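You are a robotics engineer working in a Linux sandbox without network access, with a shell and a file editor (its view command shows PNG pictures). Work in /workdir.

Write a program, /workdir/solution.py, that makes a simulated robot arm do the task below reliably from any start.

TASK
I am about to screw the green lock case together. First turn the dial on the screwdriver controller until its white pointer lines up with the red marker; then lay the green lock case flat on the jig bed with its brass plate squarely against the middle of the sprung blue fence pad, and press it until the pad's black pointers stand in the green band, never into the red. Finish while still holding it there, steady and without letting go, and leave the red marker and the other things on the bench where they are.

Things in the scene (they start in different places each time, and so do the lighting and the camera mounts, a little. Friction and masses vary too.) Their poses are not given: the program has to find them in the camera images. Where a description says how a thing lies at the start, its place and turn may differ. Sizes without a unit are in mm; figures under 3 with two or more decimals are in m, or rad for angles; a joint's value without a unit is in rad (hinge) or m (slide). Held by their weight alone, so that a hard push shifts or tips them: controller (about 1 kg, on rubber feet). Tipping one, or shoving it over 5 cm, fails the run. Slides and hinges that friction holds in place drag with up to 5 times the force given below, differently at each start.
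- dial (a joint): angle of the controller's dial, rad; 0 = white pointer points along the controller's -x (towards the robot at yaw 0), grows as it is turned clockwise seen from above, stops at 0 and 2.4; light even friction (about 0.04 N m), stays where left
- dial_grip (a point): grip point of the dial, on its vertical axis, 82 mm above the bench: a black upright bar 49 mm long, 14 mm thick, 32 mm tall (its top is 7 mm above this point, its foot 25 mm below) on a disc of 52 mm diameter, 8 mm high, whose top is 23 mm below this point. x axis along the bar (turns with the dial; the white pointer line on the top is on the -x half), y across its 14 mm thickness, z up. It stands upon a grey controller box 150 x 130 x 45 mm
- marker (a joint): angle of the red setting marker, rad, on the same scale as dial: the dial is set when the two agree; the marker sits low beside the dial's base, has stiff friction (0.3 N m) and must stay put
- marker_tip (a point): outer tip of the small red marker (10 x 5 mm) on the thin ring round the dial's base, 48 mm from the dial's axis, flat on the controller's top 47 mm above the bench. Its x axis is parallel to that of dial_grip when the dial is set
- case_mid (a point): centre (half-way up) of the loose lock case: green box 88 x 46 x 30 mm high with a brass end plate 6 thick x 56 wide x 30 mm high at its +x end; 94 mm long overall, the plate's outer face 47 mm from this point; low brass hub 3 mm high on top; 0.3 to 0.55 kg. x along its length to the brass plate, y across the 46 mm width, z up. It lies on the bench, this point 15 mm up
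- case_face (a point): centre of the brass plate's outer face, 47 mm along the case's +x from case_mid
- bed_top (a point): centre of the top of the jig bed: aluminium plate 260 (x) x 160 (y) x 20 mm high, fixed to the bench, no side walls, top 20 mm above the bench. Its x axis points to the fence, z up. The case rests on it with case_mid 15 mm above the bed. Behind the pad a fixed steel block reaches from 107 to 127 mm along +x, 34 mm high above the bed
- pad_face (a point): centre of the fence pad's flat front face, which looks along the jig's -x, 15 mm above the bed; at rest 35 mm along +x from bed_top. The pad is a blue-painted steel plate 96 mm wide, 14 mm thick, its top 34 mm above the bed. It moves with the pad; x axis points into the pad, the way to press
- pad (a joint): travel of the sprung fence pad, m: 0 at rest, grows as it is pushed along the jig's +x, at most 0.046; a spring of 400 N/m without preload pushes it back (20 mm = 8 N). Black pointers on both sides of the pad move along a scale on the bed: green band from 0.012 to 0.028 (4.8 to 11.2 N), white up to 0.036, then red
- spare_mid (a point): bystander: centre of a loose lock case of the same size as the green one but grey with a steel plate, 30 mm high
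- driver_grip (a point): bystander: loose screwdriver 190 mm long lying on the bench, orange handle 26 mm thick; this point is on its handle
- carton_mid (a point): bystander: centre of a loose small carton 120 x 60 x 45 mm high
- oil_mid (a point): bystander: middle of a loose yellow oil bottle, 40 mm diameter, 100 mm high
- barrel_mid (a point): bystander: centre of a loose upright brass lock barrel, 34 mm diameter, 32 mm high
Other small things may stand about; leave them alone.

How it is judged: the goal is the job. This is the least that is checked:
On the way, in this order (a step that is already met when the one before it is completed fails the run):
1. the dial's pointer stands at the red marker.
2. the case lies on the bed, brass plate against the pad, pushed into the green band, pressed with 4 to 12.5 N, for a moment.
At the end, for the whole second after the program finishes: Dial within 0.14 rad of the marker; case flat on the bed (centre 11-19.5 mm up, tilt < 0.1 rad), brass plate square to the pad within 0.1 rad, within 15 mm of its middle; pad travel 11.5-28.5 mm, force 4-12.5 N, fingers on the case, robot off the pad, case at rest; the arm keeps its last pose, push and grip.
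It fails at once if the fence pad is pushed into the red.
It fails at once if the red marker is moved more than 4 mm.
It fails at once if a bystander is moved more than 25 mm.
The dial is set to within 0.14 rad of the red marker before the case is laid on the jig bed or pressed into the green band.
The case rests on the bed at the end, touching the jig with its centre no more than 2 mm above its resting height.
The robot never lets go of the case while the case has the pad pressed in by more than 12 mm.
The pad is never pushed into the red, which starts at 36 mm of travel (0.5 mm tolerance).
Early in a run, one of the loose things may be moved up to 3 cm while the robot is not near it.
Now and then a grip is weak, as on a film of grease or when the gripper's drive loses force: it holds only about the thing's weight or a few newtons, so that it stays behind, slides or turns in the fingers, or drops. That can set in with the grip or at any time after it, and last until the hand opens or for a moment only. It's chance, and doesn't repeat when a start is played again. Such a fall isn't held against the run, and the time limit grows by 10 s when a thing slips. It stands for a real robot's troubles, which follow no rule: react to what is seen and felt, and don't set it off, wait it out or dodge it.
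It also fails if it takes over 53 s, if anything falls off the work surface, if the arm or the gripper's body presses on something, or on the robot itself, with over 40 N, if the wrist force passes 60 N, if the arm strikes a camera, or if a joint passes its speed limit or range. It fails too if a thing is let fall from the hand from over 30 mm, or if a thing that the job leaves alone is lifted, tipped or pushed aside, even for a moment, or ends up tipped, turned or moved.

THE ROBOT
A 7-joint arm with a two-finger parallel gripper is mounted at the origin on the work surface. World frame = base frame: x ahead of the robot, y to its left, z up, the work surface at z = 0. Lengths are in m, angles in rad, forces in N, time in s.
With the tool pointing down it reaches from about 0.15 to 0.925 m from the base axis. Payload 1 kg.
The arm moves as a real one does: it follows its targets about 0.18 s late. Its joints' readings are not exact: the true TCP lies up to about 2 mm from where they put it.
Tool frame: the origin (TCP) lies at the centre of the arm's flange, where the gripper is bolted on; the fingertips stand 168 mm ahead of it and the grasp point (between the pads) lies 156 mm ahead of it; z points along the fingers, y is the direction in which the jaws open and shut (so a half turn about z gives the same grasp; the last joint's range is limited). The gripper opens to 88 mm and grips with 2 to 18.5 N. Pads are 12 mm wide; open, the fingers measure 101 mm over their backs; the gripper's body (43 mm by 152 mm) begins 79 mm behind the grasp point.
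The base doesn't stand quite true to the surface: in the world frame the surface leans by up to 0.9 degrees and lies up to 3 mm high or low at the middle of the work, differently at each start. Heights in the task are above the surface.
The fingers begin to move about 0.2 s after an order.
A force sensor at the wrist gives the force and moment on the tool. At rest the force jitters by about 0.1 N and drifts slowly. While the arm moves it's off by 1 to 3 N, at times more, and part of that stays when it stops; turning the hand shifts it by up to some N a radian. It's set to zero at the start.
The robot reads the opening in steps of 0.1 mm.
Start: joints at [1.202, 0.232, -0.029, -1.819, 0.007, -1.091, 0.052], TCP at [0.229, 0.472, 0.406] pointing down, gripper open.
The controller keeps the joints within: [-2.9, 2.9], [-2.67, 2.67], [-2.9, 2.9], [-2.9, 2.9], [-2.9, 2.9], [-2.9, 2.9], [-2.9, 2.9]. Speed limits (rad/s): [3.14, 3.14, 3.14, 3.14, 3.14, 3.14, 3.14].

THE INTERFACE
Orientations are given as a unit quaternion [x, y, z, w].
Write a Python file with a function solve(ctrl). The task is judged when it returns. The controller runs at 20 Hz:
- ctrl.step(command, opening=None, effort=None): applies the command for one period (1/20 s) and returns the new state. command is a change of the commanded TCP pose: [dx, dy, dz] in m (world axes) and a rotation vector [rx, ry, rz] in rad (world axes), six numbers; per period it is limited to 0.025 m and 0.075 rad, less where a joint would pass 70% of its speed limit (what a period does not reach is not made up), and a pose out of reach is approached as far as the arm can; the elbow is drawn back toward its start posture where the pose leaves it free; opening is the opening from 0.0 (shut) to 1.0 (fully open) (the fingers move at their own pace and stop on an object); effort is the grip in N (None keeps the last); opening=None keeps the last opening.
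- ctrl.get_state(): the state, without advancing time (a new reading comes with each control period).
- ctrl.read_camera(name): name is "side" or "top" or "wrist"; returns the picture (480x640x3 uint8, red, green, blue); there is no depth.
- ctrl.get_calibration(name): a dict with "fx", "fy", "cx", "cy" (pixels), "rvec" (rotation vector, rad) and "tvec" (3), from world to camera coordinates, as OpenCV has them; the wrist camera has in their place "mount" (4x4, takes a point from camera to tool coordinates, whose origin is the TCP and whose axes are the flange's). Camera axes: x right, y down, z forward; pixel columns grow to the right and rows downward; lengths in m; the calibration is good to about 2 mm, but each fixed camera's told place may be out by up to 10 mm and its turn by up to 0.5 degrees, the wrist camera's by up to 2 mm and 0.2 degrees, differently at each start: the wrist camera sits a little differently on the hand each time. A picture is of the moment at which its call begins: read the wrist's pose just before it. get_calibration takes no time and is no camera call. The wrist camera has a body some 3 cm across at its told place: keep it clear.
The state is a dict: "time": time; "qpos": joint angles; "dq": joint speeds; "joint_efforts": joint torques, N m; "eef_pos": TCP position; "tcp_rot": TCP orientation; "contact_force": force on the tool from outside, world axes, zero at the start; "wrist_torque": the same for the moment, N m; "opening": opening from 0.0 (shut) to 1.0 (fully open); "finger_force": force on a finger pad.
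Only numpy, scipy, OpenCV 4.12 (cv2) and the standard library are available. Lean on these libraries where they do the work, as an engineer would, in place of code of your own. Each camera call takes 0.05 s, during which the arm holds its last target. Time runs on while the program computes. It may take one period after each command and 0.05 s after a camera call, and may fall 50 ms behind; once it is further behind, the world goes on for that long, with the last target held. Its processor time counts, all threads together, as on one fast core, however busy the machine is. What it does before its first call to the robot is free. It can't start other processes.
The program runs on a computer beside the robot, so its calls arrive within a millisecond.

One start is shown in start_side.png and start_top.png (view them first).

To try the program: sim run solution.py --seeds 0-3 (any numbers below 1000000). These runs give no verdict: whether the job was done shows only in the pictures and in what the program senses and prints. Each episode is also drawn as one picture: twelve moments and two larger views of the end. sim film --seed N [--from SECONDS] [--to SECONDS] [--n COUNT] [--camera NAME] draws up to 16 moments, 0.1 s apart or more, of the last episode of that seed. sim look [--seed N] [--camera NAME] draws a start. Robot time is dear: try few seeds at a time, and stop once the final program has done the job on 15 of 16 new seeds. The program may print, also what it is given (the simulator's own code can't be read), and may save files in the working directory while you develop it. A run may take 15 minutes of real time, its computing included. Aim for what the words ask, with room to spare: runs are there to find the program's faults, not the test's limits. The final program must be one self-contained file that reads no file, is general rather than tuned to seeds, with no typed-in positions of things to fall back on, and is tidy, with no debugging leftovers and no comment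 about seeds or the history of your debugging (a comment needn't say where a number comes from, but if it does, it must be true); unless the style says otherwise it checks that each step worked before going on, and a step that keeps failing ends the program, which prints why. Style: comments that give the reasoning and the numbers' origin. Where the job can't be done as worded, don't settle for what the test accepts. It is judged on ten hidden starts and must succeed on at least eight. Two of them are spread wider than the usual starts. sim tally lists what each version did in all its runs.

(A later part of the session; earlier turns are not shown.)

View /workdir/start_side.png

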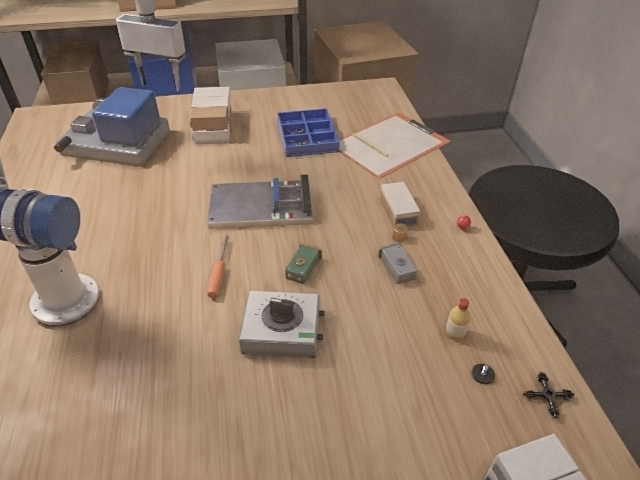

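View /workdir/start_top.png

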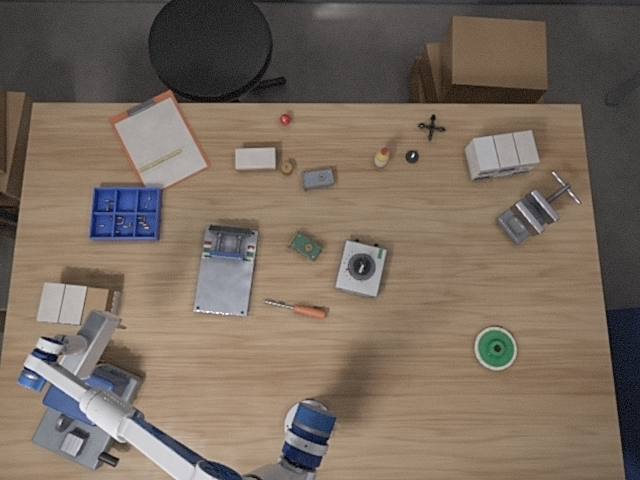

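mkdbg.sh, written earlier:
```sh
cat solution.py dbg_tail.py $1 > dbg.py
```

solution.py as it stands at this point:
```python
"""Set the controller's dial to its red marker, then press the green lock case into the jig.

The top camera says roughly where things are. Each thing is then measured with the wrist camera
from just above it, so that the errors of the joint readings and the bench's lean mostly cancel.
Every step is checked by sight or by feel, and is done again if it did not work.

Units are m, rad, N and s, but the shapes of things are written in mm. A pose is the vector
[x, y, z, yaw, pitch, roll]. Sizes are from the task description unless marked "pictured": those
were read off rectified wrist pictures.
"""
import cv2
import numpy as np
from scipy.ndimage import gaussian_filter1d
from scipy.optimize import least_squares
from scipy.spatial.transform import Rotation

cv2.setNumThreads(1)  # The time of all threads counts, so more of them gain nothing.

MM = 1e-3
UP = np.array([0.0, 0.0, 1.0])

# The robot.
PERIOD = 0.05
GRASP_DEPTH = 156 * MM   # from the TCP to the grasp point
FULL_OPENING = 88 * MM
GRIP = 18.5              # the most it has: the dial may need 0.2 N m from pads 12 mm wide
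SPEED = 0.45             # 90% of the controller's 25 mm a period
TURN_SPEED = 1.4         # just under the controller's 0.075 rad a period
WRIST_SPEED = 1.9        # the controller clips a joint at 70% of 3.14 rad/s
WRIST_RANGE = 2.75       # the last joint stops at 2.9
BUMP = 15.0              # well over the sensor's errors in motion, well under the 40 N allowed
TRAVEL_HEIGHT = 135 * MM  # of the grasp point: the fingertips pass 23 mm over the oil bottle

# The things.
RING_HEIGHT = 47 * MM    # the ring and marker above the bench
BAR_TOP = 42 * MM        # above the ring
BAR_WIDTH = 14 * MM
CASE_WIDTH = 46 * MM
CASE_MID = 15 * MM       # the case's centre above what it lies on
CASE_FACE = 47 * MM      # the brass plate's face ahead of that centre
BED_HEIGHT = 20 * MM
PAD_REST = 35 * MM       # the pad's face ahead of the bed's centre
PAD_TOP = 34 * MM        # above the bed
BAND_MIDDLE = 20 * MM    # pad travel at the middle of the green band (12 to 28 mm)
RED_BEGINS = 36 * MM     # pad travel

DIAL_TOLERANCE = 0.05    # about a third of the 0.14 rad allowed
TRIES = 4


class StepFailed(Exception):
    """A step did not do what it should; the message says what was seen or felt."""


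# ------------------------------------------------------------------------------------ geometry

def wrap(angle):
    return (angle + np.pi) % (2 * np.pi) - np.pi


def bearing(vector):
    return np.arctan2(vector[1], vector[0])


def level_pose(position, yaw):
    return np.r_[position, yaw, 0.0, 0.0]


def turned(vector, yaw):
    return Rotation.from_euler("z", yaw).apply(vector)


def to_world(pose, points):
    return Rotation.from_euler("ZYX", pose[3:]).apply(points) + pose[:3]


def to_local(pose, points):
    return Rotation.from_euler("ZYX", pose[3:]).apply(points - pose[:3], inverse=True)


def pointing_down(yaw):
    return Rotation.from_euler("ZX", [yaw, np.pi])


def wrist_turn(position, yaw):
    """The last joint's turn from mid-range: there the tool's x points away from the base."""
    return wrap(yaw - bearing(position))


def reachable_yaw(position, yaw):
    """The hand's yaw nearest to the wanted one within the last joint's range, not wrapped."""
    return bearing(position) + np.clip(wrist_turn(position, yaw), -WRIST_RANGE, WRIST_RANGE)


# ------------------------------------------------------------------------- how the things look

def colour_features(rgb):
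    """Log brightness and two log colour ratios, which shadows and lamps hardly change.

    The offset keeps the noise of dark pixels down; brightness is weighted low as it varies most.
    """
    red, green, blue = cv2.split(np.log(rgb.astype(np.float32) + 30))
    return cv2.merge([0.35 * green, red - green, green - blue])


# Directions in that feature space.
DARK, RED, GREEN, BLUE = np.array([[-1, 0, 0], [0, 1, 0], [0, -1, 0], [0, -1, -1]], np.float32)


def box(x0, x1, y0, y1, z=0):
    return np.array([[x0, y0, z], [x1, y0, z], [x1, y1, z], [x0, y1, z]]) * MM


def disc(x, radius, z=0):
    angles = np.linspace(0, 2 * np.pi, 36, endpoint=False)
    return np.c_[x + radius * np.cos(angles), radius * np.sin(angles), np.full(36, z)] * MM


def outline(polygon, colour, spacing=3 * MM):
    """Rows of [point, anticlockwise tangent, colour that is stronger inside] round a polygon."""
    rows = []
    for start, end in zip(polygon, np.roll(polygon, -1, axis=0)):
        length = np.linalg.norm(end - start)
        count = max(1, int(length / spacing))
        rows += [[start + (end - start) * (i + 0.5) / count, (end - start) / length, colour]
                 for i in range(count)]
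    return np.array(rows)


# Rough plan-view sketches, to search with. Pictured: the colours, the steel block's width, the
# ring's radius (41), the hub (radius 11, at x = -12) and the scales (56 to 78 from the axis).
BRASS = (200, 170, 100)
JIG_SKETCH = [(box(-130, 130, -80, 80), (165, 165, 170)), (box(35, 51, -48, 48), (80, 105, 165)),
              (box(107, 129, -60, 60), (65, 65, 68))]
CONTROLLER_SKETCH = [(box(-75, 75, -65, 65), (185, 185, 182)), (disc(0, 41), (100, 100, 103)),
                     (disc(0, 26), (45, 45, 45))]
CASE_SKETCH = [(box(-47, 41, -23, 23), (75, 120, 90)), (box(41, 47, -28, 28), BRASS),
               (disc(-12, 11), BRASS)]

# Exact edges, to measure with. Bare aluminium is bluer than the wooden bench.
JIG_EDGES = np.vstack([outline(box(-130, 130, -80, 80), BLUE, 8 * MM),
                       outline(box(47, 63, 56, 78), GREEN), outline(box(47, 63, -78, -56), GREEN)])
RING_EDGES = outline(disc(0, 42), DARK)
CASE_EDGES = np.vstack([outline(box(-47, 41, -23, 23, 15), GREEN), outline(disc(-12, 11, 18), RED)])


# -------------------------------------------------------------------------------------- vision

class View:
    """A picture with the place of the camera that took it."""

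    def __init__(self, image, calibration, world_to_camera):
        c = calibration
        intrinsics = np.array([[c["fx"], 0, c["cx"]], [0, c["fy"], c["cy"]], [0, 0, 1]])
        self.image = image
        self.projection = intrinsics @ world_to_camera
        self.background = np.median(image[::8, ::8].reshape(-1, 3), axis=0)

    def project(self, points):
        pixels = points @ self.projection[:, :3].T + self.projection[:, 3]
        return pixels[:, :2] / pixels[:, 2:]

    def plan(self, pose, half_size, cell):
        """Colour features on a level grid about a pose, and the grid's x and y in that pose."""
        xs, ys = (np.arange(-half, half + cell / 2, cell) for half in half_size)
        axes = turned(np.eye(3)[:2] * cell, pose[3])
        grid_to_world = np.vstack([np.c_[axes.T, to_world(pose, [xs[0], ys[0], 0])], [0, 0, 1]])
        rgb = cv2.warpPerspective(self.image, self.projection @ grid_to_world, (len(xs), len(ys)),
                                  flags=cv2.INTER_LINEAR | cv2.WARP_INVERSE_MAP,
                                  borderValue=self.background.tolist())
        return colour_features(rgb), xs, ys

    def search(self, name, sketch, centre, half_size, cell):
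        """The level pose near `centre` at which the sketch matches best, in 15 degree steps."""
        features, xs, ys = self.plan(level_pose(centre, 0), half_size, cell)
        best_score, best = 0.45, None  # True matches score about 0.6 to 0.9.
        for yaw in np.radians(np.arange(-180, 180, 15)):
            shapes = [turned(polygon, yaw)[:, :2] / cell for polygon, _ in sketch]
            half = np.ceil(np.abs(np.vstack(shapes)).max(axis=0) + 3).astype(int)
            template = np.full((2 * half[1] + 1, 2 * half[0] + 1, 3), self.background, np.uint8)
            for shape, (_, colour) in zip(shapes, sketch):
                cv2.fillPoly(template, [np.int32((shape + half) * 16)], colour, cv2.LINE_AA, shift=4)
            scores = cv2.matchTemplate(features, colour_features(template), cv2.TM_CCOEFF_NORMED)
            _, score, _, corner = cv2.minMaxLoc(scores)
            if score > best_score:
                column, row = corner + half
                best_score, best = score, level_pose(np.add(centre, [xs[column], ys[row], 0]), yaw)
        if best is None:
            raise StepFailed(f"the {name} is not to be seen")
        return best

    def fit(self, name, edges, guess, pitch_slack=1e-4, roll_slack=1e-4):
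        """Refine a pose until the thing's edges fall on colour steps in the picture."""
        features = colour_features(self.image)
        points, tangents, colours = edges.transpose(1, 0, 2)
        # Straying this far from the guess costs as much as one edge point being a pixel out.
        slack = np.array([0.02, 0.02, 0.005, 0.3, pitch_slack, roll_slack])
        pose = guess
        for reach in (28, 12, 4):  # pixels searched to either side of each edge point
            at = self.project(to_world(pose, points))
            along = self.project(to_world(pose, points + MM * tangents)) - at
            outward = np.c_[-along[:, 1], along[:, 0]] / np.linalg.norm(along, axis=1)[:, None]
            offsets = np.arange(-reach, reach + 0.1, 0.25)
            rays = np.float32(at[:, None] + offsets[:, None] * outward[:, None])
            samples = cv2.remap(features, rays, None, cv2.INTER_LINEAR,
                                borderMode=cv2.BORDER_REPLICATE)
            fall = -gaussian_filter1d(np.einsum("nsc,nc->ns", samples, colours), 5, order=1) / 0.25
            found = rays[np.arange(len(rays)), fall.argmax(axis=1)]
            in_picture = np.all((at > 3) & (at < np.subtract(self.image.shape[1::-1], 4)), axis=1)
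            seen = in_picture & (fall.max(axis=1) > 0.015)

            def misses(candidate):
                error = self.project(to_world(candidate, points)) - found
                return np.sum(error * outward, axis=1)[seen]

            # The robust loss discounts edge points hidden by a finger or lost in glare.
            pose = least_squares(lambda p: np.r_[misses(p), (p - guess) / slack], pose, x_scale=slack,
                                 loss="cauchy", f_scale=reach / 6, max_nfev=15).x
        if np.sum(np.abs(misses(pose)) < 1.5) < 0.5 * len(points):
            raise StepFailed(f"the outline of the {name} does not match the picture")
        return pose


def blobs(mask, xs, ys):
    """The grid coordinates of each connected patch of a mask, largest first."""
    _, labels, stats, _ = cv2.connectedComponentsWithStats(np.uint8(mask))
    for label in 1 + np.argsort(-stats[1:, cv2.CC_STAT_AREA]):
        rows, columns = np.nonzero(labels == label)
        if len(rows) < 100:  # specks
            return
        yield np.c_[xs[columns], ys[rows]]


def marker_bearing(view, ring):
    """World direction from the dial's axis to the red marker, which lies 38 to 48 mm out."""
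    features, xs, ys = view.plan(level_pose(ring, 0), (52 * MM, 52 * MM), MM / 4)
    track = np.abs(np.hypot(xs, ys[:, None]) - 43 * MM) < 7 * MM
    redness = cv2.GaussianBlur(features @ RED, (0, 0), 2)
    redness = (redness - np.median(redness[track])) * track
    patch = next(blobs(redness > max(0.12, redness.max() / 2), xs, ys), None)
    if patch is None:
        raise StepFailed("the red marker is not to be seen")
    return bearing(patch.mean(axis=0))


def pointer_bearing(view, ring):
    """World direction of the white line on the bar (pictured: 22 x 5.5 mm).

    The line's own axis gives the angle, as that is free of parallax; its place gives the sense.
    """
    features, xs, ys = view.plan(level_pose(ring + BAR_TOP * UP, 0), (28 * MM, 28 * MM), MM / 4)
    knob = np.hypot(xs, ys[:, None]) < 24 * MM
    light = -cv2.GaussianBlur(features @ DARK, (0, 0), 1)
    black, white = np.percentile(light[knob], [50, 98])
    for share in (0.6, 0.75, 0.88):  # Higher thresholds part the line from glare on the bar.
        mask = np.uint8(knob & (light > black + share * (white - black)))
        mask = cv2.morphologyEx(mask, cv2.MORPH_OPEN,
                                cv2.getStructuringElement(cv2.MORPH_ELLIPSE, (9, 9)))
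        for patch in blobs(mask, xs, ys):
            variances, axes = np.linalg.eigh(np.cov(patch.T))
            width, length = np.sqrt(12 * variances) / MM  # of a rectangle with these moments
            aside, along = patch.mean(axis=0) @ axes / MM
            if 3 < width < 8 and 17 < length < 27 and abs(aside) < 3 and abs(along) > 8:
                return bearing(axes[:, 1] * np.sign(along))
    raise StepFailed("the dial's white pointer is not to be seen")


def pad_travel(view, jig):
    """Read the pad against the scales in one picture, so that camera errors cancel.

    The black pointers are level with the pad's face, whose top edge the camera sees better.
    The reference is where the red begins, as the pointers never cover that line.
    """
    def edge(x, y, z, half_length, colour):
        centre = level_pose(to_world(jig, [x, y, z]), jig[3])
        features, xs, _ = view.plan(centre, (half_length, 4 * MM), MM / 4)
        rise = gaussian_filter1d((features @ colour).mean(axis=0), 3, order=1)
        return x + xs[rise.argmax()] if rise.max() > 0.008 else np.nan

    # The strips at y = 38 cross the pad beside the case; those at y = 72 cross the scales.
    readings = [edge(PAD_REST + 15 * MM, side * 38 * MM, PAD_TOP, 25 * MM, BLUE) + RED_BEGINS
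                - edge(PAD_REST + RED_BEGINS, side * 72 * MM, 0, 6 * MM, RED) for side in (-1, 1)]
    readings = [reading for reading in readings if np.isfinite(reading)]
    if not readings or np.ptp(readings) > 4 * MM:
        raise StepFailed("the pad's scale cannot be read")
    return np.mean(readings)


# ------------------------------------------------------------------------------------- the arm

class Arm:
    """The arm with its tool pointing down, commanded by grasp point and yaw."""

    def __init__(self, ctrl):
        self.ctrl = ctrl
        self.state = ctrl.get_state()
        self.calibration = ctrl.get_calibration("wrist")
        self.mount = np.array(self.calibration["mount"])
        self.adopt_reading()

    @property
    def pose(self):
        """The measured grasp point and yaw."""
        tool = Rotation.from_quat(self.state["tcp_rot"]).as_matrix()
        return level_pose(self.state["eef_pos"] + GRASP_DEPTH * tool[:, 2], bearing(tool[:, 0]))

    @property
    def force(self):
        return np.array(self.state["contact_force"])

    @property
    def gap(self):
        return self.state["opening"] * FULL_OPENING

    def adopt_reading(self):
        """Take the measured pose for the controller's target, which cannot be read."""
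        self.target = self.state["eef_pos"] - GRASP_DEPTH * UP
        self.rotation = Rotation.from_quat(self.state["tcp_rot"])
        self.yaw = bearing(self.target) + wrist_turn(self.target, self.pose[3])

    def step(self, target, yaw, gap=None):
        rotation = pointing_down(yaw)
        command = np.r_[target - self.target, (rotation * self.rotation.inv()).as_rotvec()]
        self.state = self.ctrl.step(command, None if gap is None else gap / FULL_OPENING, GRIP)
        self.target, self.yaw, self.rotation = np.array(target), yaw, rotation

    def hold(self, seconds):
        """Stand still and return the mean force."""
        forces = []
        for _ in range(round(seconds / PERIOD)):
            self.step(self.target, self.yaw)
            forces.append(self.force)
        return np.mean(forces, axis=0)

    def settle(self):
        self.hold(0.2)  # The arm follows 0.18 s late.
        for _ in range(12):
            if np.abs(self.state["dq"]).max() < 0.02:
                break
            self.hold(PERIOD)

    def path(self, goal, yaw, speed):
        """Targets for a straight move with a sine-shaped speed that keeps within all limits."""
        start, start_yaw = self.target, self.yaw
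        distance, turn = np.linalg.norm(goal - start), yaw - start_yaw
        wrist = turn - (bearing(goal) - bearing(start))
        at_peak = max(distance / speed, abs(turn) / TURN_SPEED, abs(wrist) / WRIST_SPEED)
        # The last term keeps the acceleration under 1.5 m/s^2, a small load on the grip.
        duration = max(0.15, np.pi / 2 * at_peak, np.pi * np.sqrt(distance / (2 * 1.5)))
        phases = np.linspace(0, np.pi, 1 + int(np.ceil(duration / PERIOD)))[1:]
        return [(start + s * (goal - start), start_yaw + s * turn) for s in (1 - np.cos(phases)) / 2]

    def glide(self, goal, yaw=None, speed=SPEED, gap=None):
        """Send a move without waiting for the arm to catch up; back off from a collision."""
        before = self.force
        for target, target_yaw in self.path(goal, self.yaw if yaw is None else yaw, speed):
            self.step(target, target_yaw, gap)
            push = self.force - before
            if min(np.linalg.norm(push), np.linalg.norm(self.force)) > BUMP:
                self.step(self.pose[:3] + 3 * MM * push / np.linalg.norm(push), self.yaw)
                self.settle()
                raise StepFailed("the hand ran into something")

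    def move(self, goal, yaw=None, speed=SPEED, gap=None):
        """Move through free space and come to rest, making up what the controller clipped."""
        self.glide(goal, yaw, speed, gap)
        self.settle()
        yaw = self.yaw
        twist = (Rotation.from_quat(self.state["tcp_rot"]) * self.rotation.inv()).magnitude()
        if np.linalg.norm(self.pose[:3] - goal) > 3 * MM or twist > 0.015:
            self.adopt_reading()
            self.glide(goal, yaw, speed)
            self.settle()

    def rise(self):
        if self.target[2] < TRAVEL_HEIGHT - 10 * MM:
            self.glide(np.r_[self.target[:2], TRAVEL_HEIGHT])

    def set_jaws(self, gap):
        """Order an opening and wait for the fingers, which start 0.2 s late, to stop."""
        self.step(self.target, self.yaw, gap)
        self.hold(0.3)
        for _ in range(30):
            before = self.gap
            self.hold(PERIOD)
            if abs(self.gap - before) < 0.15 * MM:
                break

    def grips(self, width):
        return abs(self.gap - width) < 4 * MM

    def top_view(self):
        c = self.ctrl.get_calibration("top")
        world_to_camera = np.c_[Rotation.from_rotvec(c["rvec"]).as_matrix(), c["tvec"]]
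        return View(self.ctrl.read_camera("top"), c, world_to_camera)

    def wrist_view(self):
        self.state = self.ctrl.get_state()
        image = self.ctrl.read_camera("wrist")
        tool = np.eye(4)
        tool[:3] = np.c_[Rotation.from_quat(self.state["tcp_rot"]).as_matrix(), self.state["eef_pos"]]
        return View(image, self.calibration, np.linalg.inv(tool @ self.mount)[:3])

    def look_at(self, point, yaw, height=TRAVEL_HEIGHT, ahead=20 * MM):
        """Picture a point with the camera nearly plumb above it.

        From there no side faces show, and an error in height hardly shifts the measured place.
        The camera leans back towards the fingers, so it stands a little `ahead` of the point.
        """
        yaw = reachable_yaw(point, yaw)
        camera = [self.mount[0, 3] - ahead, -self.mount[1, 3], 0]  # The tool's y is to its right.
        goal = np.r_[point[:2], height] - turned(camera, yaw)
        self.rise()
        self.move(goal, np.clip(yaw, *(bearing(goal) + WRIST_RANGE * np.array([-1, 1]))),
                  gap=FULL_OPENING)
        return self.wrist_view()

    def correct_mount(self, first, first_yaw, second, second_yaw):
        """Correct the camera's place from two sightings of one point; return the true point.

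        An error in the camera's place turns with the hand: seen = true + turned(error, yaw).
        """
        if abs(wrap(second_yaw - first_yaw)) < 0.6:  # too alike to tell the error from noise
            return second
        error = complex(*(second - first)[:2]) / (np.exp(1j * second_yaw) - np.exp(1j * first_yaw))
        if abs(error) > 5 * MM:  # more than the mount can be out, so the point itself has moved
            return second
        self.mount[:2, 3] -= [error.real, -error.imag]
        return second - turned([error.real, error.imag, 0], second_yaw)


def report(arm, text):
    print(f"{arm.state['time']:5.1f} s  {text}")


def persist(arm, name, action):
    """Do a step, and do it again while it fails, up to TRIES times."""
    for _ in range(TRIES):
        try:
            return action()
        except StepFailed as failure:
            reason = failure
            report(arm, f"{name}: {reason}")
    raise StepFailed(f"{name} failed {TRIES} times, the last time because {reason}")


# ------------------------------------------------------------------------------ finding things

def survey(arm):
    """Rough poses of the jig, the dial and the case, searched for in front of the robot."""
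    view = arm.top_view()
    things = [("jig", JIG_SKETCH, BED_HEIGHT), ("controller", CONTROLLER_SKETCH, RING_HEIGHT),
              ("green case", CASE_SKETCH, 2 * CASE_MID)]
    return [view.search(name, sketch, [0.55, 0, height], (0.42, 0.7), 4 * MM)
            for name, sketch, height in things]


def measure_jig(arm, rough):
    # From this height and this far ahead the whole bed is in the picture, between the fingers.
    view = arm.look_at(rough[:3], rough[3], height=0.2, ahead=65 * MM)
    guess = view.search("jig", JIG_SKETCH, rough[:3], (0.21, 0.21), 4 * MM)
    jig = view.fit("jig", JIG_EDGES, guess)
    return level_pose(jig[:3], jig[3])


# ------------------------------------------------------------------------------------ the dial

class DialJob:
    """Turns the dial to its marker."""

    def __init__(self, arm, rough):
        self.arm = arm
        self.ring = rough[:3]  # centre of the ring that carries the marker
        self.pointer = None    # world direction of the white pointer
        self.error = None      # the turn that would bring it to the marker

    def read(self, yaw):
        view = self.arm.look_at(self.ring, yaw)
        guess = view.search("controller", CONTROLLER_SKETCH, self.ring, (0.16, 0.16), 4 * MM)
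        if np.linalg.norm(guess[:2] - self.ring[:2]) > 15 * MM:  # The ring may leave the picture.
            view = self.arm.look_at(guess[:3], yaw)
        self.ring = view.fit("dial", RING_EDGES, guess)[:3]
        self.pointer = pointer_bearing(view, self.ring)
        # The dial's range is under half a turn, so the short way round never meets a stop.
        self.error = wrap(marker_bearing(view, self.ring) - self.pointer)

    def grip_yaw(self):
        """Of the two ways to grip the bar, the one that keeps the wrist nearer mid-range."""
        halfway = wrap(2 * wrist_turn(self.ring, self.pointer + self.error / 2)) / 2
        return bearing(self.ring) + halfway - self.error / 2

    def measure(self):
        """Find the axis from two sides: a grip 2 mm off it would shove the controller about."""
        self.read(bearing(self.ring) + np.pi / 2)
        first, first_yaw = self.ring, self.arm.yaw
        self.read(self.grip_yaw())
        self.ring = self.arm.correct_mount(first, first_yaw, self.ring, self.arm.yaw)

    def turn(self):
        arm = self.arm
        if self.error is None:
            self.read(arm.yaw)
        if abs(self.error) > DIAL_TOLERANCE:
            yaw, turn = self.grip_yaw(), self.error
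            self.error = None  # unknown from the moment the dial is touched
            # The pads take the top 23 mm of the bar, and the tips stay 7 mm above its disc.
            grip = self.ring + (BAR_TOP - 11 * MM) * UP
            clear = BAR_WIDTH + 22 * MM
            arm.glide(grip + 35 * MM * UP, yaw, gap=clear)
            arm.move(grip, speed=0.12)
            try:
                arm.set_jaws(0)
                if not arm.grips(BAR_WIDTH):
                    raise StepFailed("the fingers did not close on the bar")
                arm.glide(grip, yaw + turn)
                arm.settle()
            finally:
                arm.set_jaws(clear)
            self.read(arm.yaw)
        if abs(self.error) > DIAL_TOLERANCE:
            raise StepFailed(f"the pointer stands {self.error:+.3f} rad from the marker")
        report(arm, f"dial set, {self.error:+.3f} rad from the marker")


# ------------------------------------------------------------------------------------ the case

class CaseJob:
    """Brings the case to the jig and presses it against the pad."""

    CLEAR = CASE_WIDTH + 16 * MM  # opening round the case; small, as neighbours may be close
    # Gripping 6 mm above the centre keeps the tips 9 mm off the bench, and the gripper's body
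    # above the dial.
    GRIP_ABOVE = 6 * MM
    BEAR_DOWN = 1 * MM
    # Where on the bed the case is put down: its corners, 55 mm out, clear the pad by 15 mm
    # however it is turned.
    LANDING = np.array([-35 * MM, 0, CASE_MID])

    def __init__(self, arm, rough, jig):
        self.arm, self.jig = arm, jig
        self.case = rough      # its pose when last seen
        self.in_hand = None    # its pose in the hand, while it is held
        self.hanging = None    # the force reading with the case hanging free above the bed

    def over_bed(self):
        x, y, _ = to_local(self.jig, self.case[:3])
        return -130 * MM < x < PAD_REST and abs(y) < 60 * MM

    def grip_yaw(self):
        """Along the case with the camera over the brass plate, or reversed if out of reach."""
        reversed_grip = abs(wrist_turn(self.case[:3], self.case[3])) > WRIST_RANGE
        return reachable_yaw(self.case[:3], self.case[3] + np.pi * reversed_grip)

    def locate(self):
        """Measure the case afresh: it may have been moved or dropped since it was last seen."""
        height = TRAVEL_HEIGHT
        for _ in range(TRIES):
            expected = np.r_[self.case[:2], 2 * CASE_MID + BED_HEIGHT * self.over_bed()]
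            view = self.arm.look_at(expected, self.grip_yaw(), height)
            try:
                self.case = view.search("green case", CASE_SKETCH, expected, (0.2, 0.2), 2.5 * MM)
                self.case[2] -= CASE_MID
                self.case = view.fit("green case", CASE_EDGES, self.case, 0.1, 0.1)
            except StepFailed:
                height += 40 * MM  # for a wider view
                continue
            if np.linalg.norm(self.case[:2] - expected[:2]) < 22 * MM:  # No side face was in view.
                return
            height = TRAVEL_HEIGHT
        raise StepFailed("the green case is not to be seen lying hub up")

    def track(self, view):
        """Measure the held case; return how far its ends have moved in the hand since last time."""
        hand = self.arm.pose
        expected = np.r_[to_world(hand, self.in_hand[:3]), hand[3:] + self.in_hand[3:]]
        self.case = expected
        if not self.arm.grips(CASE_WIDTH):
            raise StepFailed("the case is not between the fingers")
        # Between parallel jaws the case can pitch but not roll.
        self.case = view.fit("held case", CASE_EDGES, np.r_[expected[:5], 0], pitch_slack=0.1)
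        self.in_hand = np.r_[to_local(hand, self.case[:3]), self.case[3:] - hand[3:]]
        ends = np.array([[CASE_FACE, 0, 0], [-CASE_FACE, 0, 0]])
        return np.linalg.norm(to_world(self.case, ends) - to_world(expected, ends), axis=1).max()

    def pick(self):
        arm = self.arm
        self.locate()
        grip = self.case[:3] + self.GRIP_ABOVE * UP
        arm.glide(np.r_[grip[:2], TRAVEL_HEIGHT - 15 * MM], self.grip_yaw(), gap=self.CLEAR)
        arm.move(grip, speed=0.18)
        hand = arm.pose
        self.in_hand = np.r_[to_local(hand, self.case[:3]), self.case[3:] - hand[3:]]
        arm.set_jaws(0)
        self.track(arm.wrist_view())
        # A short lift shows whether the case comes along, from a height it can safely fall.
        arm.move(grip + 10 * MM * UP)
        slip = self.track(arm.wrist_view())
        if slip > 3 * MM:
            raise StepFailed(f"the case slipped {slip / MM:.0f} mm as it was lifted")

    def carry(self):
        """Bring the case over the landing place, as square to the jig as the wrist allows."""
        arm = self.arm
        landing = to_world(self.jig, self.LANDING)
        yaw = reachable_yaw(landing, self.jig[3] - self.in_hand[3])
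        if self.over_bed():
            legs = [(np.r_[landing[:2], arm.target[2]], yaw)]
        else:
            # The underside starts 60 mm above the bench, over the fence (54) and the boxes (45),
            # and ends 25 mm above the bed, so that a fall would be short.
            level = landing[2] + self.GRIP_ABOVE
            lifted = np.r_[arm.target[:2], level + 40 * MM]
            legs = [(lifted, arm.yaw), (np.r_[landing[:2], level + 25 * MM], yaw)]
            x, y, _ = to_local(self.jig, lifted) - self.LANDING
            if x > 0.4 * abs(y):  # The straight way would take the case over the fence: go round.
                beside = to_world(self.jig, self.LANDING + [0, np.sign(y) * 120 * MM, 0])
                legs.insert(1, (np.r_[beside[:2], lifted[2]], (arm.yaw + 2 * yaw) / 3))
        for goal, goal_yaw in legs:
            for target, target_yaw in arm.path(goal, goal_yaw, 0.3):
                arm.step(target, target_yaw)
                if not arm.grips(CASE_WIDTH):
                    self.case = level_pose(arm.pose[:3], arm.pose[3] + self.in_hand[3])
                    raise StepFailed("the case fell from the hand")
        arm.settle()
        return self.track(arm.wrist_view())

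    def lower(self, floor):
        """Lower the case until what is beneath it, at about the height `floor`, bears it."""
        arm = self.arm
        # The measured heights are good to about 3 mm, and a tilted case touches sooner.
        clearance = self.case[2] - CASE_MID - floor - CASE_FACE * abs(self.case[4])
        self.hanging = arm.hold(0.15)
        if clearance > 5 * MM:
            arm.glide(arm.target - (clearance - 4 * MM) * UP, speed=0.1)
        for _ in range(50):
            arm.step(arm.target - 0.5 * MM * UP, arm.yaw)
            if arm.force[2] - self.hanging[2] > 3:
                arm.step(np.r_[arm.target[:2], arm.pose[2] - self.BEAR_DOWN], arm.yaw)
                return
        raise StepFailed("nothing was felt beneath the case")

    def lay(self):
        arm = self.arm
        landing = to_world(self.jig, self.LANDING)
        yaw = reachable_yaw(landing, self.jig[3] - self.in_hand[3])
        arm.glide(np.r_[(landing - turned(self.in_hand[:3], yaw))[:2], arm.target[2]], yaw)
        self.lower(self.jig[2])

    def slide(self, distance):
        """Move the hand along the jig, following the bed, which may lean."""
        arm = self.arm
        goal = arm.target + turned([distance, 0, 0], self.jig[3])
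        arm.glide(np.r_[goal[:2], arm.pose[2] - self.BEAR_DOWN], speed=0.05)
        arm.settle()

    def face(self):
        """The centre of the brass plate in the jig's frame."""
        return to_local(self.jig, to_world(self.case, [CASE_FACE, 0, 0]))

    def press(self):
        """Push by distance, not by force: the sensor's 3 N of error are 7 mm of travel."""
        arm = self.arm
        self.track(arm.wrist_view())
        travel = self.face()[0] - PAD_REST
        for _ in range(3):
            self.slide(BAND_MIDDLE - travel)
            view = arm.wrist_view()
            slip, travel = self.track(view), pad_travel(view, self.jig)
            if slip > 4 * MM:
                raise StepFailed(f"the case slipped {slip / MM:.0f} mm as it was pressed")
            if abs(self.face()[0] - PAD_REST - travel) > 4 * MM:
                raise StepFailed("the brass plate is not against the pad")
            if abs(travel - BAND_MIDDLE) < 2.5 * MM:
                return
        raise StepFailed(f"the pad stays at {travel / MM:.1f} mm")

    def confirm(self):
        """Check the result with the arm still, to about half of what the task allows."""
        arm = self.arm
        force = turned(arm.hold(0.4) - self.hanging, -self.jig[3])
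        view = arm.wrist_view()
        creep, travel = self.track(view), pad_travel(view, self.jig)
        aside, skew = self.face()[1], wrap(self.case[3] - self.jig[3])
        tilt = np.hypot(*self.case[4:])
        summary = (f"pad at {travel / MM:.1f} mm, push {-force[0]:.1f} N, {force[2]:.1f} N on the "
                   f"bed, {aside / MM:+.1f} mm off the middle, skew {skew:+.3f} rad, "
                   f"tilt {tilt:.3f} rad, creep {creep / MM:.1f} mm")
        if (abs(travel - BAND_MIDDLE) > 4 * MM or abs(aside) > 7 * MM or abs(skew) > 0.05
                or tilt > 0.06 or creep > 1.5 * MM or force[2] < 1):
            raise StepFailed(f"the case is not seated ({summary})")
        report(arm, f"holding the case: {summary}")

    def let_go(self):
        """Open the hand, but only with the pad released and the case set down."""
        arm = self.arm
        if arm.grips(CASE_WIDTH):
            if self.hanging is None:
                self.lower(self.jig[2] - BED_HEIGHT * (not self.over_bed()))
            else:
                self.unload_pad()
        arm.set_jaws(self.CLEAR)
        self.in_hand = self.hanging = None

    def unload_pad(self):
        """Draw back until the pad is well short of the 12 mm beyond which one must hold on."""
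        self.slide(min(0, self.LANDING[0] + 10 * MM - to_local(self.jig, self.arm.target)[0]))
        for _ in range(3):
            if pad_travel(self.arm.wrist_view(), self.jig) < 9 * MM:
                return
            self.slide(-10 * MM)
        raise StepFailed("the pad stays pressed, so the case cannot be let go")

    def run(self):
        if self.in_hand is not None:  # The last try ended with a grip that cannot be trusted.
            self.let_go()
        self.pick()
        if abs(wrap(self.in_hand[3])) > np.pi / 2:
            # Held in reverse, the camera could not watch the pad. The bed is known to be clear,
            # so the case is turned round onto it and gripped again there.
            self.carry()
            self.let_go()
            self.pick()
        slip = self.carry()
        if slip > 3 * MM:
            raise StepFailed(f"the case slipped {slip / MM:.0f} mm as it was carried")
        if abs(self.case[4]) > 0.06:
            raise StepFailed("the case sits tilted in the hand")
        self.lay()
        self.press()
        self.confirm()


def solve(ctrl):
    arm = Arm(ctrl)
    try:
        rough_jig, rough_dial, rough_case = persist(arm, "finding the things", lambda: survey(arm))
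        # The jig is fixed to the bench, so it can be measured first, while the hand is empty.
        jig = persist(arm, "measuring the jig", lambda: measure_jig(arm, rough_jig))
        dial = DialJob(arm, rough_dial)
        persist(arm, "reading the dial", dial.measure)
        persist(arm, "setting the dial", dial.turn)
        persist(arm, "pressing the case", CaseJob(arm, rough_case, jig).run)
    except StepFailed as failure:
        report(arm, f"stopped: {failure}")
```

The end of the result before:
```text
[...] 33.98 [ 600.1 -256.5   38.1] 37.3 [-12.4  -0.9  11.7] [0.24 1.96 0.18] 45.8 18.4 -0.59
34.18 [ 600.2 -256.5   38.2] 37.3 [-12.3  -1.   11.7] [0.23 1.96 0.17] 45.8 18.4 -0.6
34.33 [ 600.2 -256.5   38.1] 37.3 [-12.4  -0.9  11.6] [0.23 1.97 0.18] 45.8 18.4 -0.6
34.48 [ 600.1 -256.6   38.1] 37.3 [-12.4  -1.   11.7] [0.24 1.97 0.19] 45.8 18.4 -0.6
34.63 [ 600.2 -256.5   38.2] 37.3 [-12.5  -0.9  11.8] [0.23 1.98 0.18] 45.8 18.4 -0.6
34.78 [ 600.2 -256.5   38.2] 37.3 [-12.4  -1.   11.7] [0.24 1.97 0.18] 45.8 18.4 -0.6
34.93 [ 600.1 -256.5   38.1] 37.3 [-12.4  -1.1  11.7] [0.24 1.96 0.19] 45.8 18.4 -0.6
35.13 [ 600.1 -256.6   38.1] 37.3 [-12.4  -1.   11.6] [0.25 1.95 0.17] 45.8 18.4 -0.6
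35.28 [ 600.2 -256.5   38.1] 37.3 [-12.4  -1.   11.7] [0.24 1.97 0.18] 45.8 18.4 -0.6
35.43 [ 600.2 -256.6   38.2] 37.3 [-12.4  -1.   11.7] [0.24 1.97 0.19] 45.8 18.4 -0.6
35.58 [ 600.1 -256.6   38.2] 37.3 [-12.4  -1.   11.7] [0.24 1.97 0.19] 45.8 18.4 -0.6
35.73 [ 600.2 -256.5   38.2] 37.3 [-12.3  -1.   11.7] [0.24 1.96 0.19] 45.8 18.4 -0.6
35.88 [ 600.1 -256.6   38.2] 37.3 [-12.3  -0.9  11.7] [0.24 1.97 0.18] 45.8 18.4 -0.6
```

```bash
cd /workdir; cat > ed.py <<'E'
s=open('solution.py').read()
def rep(a,b):
    global s
    assert s.count(a)==1,(s.count(a),a); s=s.replace(a,b); open('solution.py','w').write(s)
def between(a,b,new):
    global s
    i=s.index(a);j=s.index(b,i) if b else len(s);s=s[:i]+new+s[j:]; open('solution.py','w').write(s)
E
python3 - <<'E'
from ed import *
rep("outline(disc(0, 42), DARK)","outline(disc(0, 41.5), DARK)")
rep("(disc(0, 41), (100","(disc(0, 41.5), (100")
rep("ring's radius (41)","ring's radius (41.5)")
rep("BUMP = 15.0 ","ACCELERATION = 1.5       # adds only 15% of the case's weight to the load on the grip\nTURN_ACCELERATION = 5.0  # full turning speed in about the same 0.3 s\nBUMP = 15.0 ")
between("    def settle(","    def glide(",'''    def settle(self):
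        """Wait for the hand to stop. Joint speeds would not tell: the elbow goes on drifting."""
        self.hold(0.2)  # The arm follows 0.18 s late.
        for _ in range(12):
            before = self.pose
            self.hold(PERIOD)
            change = self.pose - before
            if np.linalg.norm(change[:3]) < 0.4 * MM and abs(wrap(change[3])) < 0.002:
                break

    def path(self, goal, yaw, speed):
        """Targets for a straight move, with ramps of speed that keep within all limits."""
        start, start_yaw = self.target, self.yaw
        distance, turn = np.linalg.norm(goal - start), yaw - start_yaw
        wrist = turn - (bearing(goal) - bearing(start))
        cruise = max(distance / speed, abs(turn) / TURN_SPEED, abs(wrist) / WRIST_SPEED)
        # Cruise time x ramp time is fixed by the acceleration; a short move is all ramps.
        product = max(distance / ACCELERATION, abs(turn) / TURN_ACCELERATION, PERIOD ** 2)
        cruise = max(cruise, np.sqrt(product))
        rates = np.convolve(*(np.ones(int(np.ceil(t / PERIOD))) for t in (cruise, product / cruise)))
        return [(start + share * (goal - start), start_yaw + share * turn)
                for share in np.cumsum(rates) / rates.sum()]

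''')
rep('''        self.mount = np.array(self.calibration["mount"])
''','''        self.mount = np.array(self.calibration["mount"])
        self.mount_error = np.zeros(3)  # as found and corrected so far, in the hand's level frame
''')
between('''        if abs(wrap(second_yaw - first_yaw)) < 0.6''',"def report",'''        error = complex(*(second - first)[:2]) / (np.exp(1j * second_yaw) - np.exp(1j * first_yaw))
        if abs(error) > 7 * MM:  # more than the calibration can be out
            raise StepFailed("the two sightings disagree")
        self.mount_error = np.array([error.real, error.imag, 0])
        self.mount[:2, 3] -= [error.real, -error.imag]
        return second - turned(self.mount_error, second_yaw)


''')
rep("  # as found and corrected so far, in the hand's level frame","  # see correct_mount")
rep('''    jig = view.fit("jig", JIG_EDGES, guess)
    return level_pose(jig[:3], jig[3])''','''    return view.fit("jig", JIG_EDGES, guess)''')
rep('''        self.ring = rough[:3]  #''','''        self.box_yaw = rough[3]  # up to a half turn
        self.ring = rough[:3]    #''')
rep("self.pointer = None    #","self.pointer = None      #");rep("self.error = None      #","self.error = None        #")
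rep("> 15 * MM:  # The ring","> 30 * MM:  # The ring")
between('''        """Of the two ways to grip the bar''',"    def turn(",'''        """Of the two ways to grip the bar, the nearest that leaves the wrist room for the turn."""
        wrists = wrist_turn(self.ring, self.pointer) + np.pi * np.arange(-2, 3)
        excess = np.maximum(abs(wrists), abs(wrists + self.error)) - (WRIST_RANGE - 0.1)
        yaws = bearing(self.ring) + wrists
        return yaws[np.lexsort([abs(yaws - self.arm.yaw), np.maximum(excess, 0)])[0]]

    def measure(self):
        """Find the axis from two sides: a grip 3 mm off it would shove the controller about."""
        apart = 0.8  # With this much between the views, their noise is hardly magnified.
        self.read(bearing(self.ring) + wrap(2 * wrist_turn(self.ring, self.box_yaw)) / 2 + apart)
        first, first_yaw = self.ring, self.arm.yaw
        to_grip = self.grip_yaw() - first_yaw
        self.read(first_yaw + (to_grip if abs(to_grip) > apart else -apart))
        self.ring = self.arm.correct_mount(first, first_yaw, self.ring, self.arm.yaw)

''')
between("    CLEAR = CASE_WIDTH","    def grip_yaw(self):\n        \"\"\"Along",'''    CLEAR = CASE_WIDTH + 12 * MM  # opening round the case; small, as neighbours may be close
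    # Gripping 6 mm above the centre keeps the tips 9 mm off the bench and the gripper's body
    # above the dial. From afar the case's height reads about 2 mm low (compared with touch).
    GRIP_ABOVE = 8 * MM
    # Where on the bed the case is put down: its corners, 55 mm out, clear the pad by 15 mm
    # however it is turned.
    LANDING = np.array([-35 * MM, 0, CASE_MID])
    BED_LOAD = 8.0  # more than the heaviest case (5.4 N), so that the bed is sure to bear it
    ARM_YIELD = 0.2  # measured: the arm gives way about 4 mm while the pad goes in 20 mm

    def __init__(self, arm, rough, jig):
        self.arm, self.jig = arm, jig
        self.case = rough      # its pose when last seen
        self.in_hand = None    # its pose in the hand, while it is held
        self.hanging = None    # the force reading just before it was set down
        self.pressing = False  # whether it may have the pad pushed in

    def over_bed(self, point, margin=0.0):
        x, y, _ = to_local(self.jig, point[:3])
        return abs(x) < 130 * MM + margin and abs(y) < 80 * MM + margin

    def floor(self):
        """The height of what is beneath the case: the bed or the bench."""
        return self.jig[2] - (0 if self.over_bed(self.case) else BED_HEIGHT)

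''')
rep("2 * CASE_MID + BED_HEIGHT * self.over_bed()]","self.floor() + 2 * CASE_MID]")
rep("< 22 * MM:  # No side face was in view.","< 25 * MM:  # Side faces hardly show.")
rep('''        self.in_hand = np.r_[to_local(hand, self.case[:3]), self.case[3:] - hand[3:]]
        ends =''','''        self.note_in_hand()
        if self.arm.state["finger_force"] < GRIP / 2:
            raise StepFailed("the grip has lost its force")
        ends =''')
rep('''        hand = arm.pose
        self.in_hand = np.r_[to_local(hand, self.case[:3]), self.case[3:] - hand[3:]]
''','''        self.note_in_hand()
''')
rep("    def track(",'''    def note_in_hand(self):
        hand = self.arm.pose
        self.in_hand = np.r_[to_local(hand, self.case[:3]), self.case[3:] - hand[3:]]

    def track(''')
rep('''        arm.glide(np.r_[grip[:2], TRAVEL_HEIGHT - 15 * MM], self.grip_yaw(), gap=self.CLEAR)
''','''        # After a fall the case may lean on the bed's edge, which makes it wider, or lie so close
        # beside it that a fingertip, 12 mm below the grasp point, must stay above the bed.
        gap = self.CLEAR + 2 * CASE_MID * abs(np.sin(self.case[5]))
        tips = grip + turned([[0, gap / 2, 0], [0, -gap / 2, 0]], self.case[3])
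        if any(self.over_bed(tip, margin=9 * MM) for tip in tips):
            grip[2] = max(grip[2], self.jig[2] + 14 * MM)
        arm.glide(np.r_[grip[:2], TRAVEL_HEIGHT - 15 * MM], self.grip_yaw(), gap=gap)
''')
between("        if self.over_bed():\n","        for goal, goal_yaw",'''        level = landing[2] + self.GRIP_ABOVE
        x, y, _ = to_local(self.jig, self.case[:3]) - self.LANDING
        if self.over_bed(self.case) and x < 14 * MM:  # free to turn, short of the pad
            legs = [(np.r_[landing[:2], arm.target[2]], yaw)]
        else:
            # The underside starts 60 mm above the bench, over the fence (54) and the boxes (45),
            # and ends 20 mm above the bed, so that a fall would be short.
            lifted = np.r_[arm.target[:2], level + 40 * MM]
            legs = [(lifted, arm.yaw), (np.r_[landing[:2], level + 20 * MM], yaw)]
            if x > 0.5 * abs(y):  # The straight way would take the case over the fence: go round.
                beside = to_world(self.jig, self.LANDING + [0, np.clip(y, -0.12, 0.12), 0])
                legs.insert(1, (np.r_[beside[:2], lifted[2]], (arm.yaw + 2 * yaw) / 3))
''')
rep("        level = landing[2] + self.GRIP_ABOVE\n","        level = landing[2] - self.in_hand[2]  # the hand's height with the case on the bed\n")
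between("    def lower(","    def face(",'''    def lower(self):
        """Lower the case until it is felt to rest on something."""
        arm = self.arm
        # The measured heights are good to about 3 mm, and a tilted case touches sooner.
        clearance = self.case[2] - CASE_MID - self.floor() - CASE_FACE * abs(self.case[4])
        near = arm.target - max(0, clearance - 4 * MM) * UP
        # The sensor errs by up to 3 N in fast motion, so there it takes 6 N to count as touch.
        steps = [(target, 6) for target, _ in arm.path(near, arm.yaw, 0.06)]
        steps += [(near - depth * UP, 3) for depth in np.arange(0, 20 * MM, 0.5 * MM)]
        self.hanging = arm.hold(0.15)
        for target, touch in steps:
            arm.step(target, arm.yaw)
            if arm.force[2] - self.hanging[2] > touch or not arm.grips(CASE_WIDTH):
                # The target has run ahead of the hand; 1 mm of that keeps the contact.
                arm.step(np.r_[target[:2], arm.pose[2] - MM], arm.yaw)
                return
        raise StepFailed("nothing was felt beneath the case")

    def lay(self):
        """Line the case up with the pad, allowing for how it sits in the hand, and set it down."""
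        arm = self.arm
        landing = to_world(self.jig, self.LANDING)
        yaw = reachable_yaw(landing, self.jig[3] - self.in_hand[3])
        arm.glide(np.r_[(landing - turned(self.in_hand[:3], yaw))[:2], arm.target[2]], yaw)
        self.lower()
        self.track(arm.wrist_view())
        if abs(self.case[2] - landing[2]) > 5 * MM:
            raise StepFailed("the case has not come down on the bed")

    def slide(self, distance):
        """Move the hand along the jig with an even load on the bed.

        The bed may lean, and the arm bears down as it pushes. It is about 5 N/mm stiff, so the
        gain below gives a time constant of 0.3 s, safely longer than the arm's lag.
        """
        arm = self.arm
        path = arm.path(arm.target + turned([distance, 0, 0], self.jig[3]), arm.yaw, 0.035)
        for target, yaw in path + 8 * path[-1:]:
            excess = arm.force[2] - self.hanging[2] - self.BED_LOAD
            height = arm.target[2] + np.clip(0.03 * excess, -0.15, 0.3) * MM
            # A slipping grip bears no load: do not chase it until the fingertips meet the bed.
            arm.step(np.r_[target[:2], max(height, target[2] - 3 * MM)], yaw)

''')
rep('''        self.track(arm.wrist_view())
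        travel = self.face()[0] - PAD_REST
        for _ in range(3):
            self.slide(BAND_MIDDLE - travel)
''','''        self.pressing = True
        travel = self.face()[0] - PAD_REST  # negative while there is still a gap
        for _ in range(3):
            self.slide(BAND_MIDDLE - travel + self.ARM_YIELD * (BAND_MIDDLE - max(travel, 0)))
''')
between("        if arm.grips(CASE_WIDTH):\n            if self.hanging","    def unload_pad",'''        if self.pressing:
            self.unload_pad()
        elif arm.grips(CASE_WIDTH) and self.case[2] - CASE_MID > self.floor() + 3 * MM:
            self.lower()
        arm.set_jaws(self.CLEAR)
        self.in_hand, self.pressing = None, False

''')
rep('''        if abs(self.case[4]) > 0.06:''','''        if abs(self.case[4]) > 0.05:''')
between("        dial = DialJob(arm","    except StepFailed as failure:\n        report(arm, f\"stopped",'''        # What the top camera was out by for the jig, it is out by for the others.
        top_error = level_pose(np.r_[(rough_jig - jig)[:2], 0], 0)
        dial = DialJob(arm, rough_dial - top_error)
        persist(arm, "reading the dial", dial.measure)
        jig[:3] -= turned(arm.mount_error, jig[3])  # That error was not known at the time.
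        persist(arm, "setting the dial", dial.turn)
        persist(arm, "pressing the case", CaseJob(arm, rough_case - top_error, jig).run)
''')
E
sh mkdbg.sh; sim run dbg.py --seeds 24-27
```

```text
seed 24: ran (23.92 s, 1.07 s of it while the program computed)
  peaks (forces smoothed over 0.04 s; joint_speed as a share of its limit): {'wrist_N': 12.28, 'joint_speed': 0.51}
  printed:
     11.8 s  dial set, -0.049 rad from the marker
     22.5 s  holding the case: pad at 17.8 mm, push 8.7 N, 9.3 N on the bed, -1.3 mm off the middle, skew +0.001 rad, tilt 0.002 rad, creep 0.1 mm
    tag 11431
seed 25: ran (26.42 s, 0.92 s of it while the program computed)
  peaks (forces smoothed over 0.04 s; joint_speed as a share of its limit): {'wrist_N': 11.51, 'joint_speed': 0.54}
  printed:
     10.9 s  setting the dial: the pointer stands -0.068 rad from the marker
     14.7 s  dial set, -0.017 rad from the marker
     25.1 s  holding the case: pad at 17.8 mm, push 7.7 N, 8.9 N on the bed, -0.6 mm off the middle, skew +0.001 rad, tilt 0.016 rad, creep 0.1 mm
    tag 37440
seed 26: ran (31.57 s, 1.12 s of it while the program computed)
  peaks (forces smoothed over 0.04 s; joint_speed as a share of its limit): {'wrist_N': 15.62, 'joint_speed': 0.45}
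  printed:
     10.3 s  dial set, -0.004 rad from the marker
     30.2 s  holding the case: pad at 18.8 mm, push 10.4 N, 14.5 N on the bed, +0.1 mm off the middle, skew -0.001 rad, tilt 0.037 rad, creep 0.2 mm
    tag 29598
seed 27: ran (30.52 s, 1.23 s of it while the program computed)
  peaks (forces smoothed over 0.04 s; joint_speed as a share of its limit): {'wrist_N': 30.38, 'joint_speed': 0.57}
  printed:
     11.8 s  dial set, -0.007 rad from the marker
     19.1 s  pressing the case: the case fell from the hand
     29.2 s  holding the case: pad at 19.5 mm, push 10.7 N, 11.2 N on the bed, -2.8 mm off the middle, skew +0.000 rad, tilt 0.006 rad, creep 0.0 mm
    tag 27068
seed 24 drawn, picture: /workdir/pics/film_12_24.png
seed 25 drawn, picture: /workdir/pics/film_12_25.png
seed 26 drawn, picture: /workdir/pics/film_12_26.png
seed 27 drawn, picture: /workdir/pics/film_12_27.png
4 run
```

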